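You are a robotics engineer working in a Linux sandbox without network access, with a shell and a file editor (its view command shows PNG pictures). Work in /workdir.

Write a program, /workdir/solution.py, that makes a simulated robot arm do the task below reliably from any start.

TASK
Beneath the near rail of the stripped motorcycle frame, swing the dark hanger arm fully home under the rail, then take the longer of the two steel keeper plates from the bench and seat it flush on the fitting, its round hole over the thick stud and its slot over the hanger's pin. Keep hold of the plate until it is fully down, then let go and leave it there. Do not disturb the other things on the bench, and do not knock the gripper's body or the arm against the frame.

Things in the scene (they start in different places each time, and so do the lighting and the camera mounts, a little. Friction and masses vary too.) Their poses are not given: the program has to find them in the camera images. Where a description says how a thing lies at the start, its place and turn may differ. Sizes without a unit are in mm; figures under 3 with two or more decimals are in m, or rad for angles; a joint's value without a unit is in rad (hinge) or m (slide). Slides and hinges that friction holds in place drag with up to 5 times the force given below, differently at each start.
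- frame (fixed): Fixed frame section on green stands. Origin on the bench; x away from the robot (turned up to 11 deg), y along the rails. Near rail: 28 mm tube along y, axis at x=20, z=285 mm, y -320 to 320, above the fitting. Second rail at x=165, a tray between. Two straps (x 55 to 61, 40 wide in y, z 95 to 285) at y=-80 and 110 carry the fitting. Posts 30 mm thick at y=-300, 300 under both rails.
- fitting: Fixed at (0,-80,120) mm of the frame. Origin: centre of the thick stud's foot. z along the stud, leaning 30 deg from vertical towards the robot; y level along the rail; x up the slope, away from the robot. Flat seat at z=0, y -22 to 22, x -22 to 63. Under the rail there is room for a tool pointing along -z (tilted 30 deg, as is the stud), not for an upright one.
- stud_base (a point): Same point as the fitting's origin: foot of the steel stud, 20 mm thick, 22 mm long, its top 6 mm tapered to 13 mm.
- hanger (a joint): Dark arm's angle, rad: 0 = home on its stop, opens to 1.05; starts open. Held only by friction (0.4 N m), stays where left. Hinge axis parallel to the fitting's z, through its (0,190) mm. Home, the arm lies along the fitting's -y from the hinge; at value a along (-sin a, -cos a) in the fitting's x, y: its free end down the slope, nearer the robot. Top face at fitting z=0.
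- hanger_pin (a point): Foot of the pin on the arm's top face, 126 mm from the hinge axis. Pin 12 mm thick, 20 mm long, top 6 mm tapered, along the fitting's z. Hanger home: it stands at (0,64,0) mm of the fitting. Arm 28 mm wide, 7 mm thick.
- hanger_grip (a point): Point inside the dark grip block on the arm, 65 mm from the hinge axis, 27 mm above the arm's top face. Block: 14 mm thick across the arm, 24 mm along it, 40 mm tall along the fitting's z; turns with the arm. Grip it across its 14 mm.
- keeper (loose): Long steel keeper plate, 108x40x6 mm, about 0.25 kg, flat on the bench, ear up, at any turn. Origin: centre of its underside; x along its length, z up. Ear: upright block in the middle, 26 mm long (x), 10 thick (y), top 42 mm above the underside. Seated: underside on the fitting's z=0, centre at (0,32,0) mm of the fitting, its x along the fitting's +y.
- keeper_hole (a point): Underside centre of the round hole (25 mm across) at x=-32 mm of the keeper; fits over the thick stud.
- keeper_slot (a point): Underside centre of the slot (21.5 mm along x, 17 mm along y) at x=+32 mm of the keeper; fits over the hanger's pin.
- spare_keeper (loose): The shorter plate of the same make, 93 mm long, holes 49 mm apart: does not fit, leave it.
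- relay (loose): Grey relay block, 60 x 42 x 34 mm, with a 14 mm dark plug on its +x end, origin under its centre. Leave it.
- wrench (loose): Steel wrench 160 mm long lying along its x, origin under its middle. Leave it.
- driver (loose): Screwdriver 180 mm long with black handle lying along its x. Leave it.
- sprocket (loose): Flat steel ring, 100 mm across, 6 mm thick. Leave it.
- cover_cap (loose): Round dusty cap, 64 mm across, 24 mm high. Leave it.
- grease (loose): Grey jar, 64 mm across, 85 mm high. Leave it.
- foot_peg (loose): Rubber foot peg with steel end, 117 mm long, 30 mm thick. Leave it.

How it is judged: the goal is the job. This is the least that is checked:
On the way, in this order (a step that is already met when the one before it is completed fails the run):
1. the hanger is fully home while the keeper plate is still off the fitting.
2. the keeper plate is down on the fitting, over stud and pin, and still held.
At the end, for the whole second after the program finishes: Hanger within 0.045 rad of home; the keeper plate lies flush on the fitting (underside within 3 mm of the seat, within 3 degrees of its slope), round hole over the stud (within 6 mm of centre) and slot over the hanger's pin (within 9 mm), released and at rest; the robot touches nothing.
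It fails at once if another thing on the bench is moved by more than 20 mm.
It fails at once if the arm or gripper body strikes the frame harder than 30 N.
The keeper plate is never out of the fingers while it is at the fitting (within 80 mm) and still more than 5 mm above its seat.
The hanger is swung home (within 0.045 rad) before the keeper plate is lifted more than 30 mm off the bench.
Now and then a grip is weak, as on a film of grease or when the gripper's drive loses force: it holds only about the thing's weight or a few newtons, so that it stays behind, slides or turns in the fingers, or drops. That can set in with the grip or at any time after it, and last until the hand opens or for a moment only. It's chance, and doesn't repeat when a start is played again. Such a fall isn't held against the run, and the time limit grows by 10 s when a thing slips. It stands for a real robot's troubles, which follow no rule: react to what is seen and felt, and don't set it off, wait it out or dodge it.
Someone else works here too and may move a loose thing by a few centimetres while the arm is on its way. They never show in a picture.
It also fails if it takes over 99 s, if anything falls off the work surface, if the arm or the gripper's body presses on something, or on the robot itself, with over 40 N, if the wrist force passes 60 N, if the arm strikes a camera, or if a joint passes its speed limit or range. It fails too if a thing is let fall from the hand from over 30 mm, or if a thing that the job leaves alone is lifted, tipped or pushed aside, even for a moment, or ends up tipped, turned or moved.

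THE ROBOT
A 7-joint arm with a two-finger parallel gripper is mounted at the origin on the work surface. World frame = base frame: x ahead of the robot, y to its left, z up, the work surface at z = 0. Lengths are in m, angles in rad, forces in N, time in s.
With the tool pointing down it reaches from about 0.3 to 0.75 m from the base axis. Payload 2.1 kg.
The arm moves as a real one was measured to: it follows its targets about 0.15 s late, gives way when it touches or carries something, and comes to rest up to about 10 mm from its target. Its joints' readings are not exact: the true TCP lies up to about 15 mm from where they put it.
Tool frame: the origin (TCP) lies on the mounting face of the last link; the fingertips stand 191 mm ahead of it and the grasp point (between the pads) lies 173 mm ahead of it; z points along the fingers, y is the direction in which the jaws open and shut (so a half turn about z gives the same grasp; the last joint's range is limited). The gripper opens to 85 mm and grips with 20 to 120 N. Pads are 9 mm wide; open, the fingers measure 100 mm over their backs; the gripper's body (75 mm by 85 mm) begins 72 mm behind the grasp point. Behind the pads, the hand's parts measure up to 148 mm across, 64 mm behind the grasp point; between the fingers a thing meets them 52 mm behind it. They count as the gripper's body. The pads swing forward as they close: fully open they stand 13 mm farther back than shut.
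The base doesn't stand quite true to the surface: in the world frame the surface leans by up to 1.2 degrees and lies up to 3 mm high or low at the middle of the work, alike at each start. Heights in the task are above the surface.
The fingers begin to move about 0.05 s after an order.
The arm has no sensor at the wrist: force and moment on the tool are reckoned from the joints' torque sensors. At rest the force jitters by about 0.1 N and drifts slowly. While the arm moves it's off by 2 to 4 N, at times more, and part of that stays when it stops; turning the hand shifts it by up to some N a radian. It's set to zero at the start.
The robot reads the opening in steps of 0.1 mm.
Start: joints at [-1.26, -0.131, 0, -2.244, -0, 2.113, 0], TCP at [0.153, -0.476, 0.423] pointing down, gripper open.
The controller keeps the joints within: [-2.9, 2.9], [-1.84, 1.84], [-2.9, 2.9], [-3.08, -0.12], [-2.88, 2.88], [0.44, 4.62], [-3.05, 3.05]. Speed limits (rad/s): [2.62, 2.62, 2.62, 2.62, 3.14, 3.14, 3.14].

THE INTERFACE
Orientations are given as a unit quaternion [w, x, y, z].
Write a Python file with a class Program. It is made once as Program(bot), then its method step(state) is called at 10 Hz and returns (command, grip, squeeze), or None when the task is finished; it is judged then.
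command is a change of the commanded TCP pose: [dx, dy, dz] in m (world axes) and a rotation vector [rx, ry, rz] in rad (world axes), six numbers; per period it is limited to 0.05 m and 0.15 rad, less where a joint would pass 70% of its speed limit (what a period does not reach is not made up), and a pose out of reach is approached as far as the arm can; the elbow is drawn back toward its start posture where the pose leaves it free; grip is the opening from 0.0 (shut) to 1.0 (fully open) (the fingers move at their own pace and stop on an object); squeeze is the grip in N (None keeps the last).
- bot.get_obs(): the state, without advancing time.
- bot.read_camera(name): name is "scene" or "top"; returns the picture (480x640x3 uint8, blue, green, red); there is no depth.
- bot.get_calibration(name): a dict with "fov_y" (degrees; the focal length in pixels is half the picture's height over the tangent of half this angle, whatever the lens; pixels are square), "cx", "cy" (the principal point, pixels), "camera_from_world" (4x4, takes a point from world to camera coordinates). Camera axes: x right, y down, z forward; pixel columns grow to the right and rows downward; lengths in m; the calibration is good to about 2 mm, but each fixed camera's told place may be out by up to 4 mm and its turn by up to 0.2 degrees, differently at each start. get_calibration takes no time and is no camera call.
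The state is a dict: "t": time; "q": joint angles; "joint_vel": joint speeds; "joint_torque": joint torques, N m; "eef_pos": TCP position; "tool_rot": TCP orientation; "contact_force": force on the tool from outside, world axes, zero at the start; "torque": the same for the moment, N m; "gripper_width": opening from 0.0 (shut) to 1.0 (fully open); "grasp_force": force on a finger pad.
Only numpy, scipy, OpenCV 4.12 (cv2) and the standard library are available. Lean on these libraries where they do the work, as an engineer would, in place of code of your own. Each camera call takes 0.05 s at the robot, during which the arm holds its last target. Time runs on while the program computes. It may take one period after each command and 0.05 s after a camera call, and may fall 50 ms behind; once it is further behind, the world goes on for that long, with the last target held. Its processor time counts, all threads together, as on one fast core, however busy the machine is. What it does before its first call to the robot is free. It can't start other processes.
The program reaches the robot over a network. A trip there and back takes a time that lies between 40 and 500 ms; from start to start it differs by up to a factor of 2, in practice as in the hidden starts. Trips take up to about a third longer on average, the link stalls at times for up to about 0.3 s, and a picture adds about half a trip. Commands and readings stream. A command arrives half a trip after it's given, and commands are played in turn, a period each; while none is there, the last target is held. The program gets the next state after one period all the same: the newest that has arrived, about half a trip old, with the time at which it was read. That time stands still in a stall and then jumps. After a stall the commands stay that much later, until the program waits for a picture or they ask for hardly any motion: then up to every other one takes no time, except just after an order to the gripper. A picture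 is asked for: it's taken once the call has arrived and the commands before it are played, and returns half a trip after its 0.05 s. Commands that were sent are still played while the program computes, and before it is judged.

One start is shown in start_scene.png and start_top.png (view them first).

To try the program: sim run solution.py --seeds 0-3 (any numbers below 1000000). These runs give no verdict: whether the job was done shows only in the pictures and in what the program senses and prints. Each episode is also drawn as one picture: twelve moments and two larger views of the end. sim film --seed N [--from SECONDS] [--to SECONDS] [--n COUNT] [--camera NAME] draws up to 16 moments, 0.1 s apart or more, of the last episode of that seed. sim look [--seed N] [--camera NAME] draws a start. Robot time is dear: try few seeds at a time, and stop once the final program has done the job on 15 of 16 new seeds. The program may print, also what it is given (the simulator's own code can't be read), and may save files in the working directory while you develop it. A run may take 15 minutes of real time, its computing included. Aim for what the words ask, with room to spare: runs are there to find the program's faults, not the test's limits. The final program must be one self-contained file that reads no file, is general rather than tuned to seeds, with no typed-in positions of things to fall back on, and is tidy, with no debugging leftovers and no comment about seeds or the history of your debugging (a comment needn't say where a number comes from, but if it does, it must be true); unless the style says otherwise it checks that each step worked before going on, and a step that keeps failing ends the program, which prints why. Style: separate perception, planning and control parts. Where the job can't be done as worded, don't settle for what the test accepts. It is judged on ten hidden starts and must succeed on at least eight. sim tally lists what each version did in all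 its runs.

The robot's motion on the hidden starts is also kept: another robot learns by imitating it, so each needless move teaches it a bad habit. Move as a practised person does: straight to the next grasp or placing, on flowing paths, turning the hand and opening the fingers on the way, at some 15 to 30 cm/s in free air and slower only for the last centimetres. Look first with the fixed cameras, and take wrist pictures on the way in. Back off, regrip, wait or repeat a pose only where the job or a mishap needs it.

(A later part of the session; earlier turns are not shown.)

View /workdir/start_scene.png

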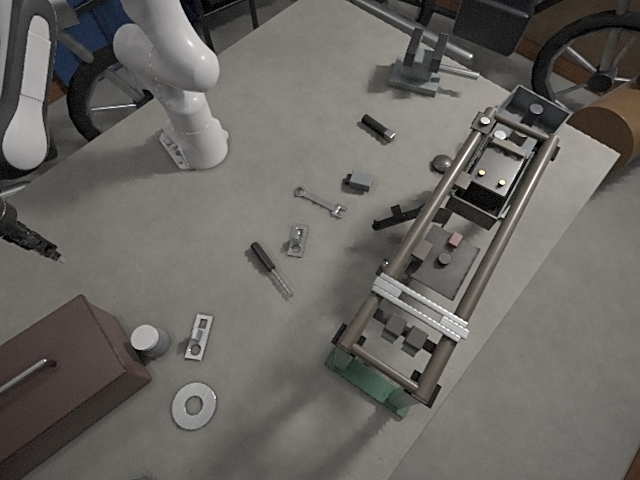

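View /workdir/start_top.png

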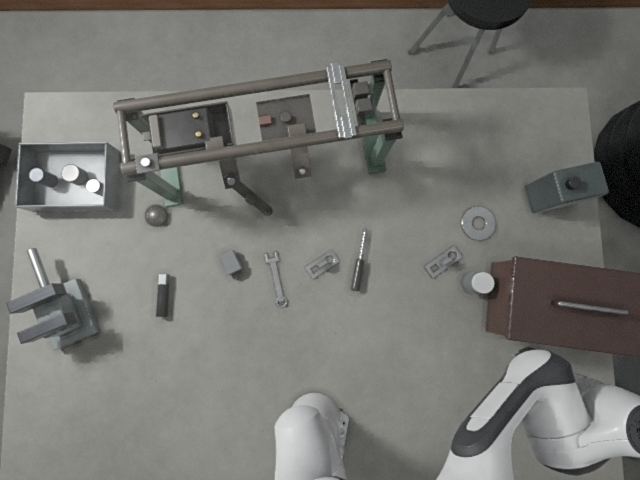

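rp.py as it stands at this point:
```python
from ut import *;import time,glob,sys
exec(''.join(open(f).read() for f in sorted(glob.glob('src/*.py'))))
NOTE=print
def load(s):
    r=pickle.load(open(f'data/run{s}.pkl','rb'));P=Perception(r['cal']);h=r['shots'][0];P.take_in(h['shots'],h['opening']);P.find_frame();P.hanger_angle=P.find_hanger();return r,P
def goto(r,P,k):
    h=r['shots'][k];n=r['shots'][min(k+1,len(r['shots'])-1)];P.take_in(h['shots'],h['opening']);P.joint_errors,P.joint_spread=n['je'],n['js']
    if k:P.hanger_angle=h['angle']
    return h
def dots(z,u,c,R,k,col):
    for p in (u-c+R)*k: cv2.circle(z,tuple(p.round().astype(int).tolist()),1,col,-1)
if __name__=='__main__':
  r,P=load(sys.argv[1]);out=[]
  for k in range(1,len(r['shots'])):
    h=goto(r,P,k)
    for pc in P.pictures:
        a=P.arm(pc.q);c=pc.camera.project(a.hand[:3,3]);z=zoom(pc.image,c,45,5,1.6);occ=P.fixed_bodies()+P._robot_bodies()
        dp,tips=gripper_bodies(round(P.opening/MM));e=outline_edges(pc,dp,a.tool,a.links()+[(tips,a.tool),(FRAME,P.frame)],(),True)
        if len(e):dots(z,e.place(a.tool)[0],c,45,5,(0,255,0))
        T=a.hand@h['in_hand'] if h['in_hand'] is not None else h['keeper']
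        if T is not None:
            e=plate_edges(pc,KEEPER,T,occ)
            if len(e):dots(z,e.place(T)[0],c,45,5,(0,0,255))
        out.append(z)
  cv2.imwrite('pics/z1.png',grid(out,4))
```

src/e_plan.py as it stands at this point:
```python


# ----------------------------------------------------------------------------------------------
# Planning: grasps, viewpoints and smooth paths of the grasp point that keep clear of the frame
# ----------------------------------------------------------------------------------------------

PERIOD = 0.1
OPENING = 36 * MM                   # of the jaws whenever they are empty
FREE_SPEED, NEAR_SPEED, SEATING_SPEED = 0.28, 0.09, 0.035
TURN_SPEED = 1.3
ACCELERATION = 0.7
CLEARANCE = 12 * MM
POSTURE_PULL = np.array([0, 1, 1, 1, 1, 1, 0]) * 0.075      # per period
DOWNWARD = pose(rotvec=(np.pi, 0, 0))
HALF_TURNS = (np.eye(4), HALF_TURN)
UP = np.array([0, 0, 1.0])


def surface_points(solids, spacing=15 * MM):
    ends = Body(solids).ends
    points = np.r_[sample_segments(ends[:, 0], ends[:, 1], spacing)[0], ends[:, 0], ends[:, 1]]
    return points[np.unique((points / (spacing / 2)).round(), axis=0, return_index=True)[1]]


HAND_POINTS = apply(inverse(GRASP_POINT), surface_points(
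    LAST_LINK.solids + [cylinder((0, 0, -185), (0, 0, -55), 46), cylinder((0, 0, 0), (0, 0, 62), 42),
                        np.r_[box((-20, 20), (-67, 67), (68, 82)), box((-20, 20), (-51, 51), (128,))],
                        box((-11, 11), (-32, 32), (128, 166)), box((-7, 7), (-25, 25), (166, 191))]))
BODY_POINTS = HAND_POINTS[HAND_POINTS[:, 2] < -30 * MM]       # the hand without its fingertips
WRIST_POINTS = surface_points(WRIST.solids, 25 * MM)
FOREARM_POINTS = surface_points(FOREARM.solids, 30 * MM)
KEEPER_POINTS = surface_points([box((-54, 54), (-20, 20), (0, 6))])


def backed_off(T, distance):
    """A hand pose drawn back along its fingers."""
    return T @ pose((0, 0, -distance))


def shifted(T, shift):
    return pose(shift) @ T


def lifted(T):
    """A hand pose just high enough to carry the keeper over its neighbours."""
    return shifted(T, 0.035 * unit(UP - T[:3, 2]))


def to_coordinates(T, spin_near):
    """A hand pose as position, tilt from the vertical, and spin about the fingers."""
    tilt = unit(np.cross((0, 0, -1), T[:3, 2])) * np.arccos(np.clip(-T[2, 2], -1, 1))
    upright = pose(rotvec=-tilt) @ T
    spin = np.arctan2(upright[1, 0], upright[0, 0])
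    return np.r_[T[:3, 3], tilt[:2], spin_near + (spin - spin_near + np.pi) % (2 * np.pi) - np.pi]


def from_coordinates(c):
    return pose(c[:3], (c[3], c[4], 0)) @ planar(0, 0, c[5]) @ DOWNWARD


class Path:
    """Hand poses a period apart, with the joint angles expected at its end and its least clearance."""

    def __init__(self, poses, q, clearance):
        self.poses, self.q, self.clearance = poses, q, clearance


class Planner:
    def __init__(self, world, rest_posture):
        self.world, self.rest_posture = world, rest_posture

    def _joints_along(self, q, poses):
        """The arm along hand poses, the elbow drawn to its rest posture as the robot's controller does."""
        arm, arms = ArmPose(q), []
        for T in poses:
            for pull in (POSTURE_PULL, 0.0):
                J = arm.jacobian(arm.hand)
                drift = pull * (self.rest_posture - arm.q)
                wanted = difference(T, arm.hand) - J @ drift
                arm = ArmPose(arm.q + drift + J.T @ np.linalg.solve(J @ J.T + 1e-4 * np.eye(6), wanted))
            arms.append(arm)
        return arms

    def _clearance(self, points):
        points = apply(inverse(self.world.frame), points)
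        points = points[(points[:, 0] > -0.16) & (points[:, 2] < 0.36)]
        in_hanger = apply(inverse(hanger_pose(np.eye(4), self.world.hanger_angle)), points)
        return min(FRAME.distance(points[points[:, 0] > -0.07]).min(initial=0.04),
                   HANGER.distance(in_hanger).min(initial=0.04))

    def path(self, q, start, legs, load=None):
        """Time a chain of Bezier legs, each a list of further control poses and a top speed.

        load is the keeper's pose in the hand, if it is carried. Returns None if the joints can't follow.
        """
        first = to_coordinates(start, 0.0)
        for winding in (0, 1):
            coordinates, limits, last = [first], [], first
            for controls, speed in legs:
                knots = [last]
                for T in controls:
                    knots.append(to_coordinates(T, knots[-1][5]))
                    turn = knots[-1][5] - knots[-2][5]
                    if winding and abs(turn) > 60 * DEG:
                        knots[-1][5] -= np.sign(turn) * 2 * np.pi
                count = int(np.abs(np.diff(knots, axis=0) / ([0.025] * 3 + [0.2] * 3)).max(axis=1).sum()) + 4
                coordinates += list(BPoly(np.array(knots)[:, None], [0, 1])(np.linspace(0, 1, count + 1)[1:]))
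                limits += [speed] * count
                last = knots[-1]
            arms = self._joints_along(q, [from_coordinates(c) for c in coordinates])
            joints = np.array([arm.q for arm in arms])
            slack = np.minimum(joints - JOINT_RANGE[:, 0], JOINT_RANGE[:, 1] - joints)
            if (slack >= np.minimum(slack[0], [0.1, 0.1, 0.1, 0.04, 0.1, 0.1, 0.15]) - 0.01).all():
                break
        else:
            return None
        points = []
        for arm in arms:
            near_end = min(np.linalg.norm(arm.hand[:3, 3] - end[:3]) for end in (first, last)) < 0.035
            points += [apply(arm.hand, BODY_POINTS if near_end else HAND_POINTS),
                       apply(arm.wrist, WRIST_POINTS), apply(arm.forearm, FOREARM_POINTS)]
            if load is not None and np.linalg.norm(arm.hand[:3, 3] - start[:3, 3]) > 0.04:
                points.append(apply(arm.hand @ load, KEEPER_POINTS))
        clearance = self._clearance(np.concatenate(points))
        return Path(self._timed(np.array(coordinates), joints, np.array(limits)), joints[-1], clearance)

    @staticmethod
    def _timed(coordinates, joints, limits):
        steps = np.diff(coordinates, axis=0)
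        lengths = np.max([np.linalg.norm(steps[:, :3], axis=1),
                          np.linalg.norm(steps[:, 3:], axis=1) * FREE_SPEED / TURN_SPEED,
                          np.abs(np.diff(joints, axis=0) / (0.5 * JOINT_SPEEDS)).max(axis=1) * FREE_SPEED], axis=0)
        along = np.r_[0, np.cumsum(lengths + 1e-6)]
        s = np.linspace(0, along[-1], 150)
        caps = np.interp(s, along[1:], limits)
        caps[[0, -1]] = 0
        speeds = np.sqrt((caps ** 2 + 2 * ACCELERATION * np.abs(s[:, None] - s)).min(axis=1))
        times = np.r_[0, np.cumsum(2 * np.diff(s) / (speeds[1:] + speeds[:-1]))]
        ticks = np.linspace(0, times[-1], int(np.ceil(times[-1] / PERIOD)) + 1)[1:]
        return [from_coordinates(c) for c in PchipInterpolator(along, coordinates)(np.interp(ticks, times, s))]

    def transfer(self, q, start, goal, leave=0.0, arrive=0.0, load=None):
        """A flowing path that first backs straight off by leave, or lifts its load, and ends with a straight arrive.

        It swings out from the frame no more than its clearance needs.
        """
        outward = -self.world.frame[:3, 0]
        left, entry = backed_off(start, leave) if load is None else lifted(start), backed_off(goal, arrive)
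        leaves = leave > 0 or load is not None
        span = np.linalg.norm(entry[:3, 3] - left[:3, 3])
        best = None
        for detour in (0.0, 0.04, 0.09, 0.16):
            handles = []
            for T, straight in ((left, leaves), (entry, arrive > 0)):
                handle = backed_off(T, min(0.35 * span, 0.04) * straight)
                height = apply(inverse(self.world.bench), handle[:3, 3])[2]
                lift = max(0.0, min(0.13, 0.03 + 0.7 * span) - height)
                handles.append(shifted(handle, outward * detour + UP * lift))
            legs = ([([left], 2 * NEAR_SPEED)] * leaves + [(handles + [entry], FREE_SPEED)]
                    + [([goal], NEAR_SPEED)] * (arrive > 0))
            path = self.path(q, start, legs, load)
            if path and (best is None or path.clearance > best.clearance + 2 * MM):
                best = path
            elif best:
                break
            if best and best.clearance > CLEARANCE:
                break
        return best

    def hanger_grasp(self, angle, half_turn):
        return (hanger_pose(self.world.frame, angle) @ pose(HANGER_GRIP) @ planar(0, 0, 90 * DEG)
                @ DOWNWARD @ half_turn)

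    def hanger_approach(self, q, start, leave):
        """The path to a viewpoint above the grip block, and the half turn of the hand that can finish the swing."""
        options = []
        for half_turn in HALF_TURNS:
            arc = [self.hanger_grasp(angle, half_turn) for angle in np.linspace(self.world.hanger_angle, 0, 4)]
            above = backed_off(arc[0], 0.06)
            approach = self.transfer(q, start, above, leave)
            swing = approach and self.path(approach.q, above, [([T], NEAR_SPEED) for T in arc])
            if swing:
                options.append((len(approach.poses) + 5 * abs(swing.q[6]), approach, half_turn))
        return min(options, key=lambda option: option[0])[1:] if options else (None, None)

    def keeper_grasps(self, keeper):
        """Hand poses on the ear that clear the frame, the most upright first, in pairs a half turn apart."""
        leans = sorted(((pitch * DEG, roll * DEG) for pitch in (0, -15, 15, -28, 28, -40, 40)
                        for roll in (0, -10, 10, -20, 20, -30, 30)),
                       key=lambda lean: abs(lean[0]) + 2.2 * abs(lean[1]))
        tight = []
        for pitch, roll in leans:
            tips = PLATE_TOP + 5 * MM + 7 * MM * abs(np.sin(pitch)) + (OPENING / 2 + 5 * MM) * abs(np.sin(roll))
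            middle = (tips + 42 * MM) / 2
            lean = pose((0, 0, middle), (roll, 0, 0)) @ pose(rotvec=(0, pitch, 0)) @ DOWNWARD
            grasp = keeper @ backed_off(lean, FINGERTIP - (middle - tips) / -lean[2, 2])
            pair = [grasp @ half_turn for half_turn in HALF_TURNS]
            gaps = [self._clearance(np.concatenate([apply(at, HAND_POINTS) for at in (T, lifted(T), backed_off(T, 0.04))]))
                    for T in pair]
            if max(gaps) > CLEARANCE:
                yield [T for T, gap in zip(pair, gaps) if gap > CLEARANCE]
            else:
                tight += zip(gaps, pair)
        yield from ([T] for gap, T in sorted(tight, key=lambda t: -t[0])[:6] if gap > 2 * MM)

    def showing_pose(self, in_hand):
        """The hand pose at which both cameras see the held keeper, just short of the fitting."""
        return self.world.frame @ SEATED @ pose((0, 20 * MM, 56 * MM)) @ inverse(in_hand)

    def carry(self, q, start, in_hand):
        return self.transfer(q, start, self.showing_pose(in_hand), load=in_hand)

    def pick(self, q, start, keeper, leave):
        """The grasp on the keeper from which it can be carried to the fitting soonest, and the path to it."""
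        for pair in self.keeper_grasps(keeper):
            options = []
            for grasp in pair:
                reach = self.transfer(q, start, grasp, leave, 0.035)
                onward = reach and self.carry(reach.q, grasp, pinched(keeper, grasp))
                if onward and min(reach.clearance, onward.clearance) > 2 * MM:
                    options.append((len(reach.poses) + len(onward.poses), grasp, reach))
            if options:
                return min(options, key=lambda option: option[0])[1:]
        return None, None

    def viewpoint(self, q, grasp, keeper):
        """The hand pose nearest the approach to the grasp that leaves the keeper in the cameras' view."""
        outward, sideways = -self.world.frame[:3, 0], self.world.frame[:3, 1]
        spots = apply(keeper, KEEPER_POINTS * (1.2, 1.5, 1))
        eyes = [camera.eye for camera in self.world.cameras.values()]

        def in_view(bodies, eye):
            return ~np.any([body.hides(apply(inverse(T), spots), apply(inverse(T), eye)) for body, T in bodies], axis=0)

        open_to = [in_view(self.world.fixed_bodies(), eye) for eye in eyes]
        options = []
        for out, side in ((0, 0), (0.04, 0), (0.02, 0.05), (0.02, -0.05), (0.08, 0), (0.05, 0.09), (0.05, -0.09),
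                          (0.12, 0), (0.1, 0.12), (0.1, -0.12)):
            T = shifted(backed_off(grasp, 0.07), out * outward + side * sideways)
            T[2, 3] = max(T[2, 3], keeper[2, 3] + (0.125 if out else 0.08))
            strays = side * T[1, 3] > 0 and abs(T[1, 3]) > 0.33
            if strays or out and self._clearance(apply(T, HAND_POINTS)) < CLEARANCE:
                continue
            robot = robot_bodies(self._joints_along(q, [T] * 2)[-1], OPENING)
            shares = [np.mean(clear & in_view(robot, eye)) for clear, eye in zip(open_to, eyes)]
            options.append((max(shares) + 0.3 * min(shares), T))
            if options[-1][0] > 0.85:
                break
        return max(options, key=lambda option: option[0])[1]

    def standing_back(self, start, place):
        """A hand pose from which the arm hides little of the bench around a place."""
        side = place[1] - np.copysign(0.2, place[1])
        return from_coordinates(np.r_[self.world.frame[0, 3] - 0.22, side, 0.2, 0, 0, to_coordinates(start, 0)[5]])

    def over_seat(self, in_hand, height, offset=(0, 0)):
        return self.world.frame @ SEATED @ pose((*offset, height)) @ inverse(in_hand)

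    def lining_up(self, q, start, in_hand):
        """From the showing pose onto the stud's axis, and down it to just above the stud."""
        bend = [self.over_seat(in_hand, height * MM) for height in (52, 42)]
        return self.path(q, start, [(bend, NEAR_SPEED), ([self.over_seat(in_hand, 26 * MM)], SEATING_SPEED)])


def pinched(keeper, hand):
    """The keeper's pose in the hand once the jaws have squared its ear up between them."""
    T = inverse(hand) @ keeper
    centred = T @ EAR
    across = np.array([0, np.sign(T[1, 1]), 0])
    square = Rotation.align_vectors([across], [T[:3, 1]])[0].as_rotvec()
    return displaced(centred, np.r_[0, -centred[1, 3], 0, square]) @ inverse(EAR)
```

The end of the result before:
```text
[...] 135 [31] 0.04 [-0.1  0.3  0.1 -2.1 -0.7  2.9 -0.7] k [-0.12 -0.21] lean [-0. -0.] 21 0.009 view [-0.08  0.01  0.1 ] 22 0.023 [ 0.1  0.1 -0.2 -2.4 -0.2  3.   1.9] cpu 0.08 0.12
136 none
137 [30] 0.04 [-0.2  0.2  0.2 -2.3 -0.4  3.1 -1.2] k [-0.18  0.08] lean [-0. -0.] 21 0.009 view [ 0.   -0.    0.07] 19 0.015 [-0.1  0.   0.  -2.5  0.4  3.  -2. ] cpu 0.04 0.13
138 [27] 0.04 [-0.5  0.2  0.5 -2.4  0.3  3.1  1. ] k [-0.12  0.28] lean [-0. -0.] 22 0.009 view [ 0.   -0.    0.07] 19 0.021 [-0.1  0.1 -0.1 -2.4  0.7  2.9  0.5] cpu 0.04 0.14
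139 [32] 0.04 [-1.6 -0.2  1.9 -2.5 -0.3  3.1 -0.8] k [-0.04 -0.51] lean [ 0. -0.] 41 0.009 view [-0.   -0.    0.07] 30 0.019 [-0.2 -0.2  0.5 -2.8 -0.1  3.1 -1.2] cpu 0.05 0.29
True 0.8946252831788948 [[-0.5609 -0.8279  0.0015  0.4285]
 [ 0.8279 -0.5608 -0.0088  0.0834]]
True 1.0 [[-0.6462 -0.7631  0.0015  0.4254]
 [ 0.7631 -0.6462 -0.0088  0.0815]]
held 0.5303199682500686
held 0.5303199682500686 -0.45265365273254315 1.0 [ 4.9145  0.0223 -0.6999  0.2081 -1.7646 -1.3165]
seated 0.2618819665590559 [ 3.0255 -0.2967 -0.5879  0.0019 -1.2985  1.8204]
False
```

```bash
cd /workdir; sed -i 's/for end in (first, last)) < 0.035/for end in (first, last)) < 0.05/' src/e_plan.py; cat > t5.py <<'E'
from rp import *
r,P=load(4);P.find_keeper();K=P.keeper;goto(r,P,2);occ=P.fixed_bodies()+P._robot_bodies()
k=inverse(P.bench)@K;k=np.r_[k[:2,3],np.arctan2(k[1,0],k[0,0])];print(k)
C=P._plate_candidates(*(K[:2,3,None]+(-.07,.07)),occ,2);print(C)
for st in [k,np.array(C[0]),np.array(C[0])+(0,0,np.pi)]:
    s,T=P._fit_plate(KEEPER,st,occ);print(s,difference(T,K)*([1e3]*3+[1/DEG]*3))
E
python3 t5.py
```

```text
[0.4285 0.0834 2.1662]
[(np.float64(0.42600008362185704), np.float64(0.08086771041155658), np.float64(2.2252947962927703)), (np.float64(0.43100008362185704), np.float64(0.033367710411556534), np.float64(0.7853981633974483))]
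0.5505632820189065 [-0.2616  0.4167  0.0041  0.0002 -0.0013  0.1432]
0.4511217322813543 [-3.1011 -1.8434 -0.0116  0.0092 -0.054   6.1438]
0.44874161110775085 [  -2.2481   -1.0188   -0.0056   -0.2666    1.574  -178.9735]
```

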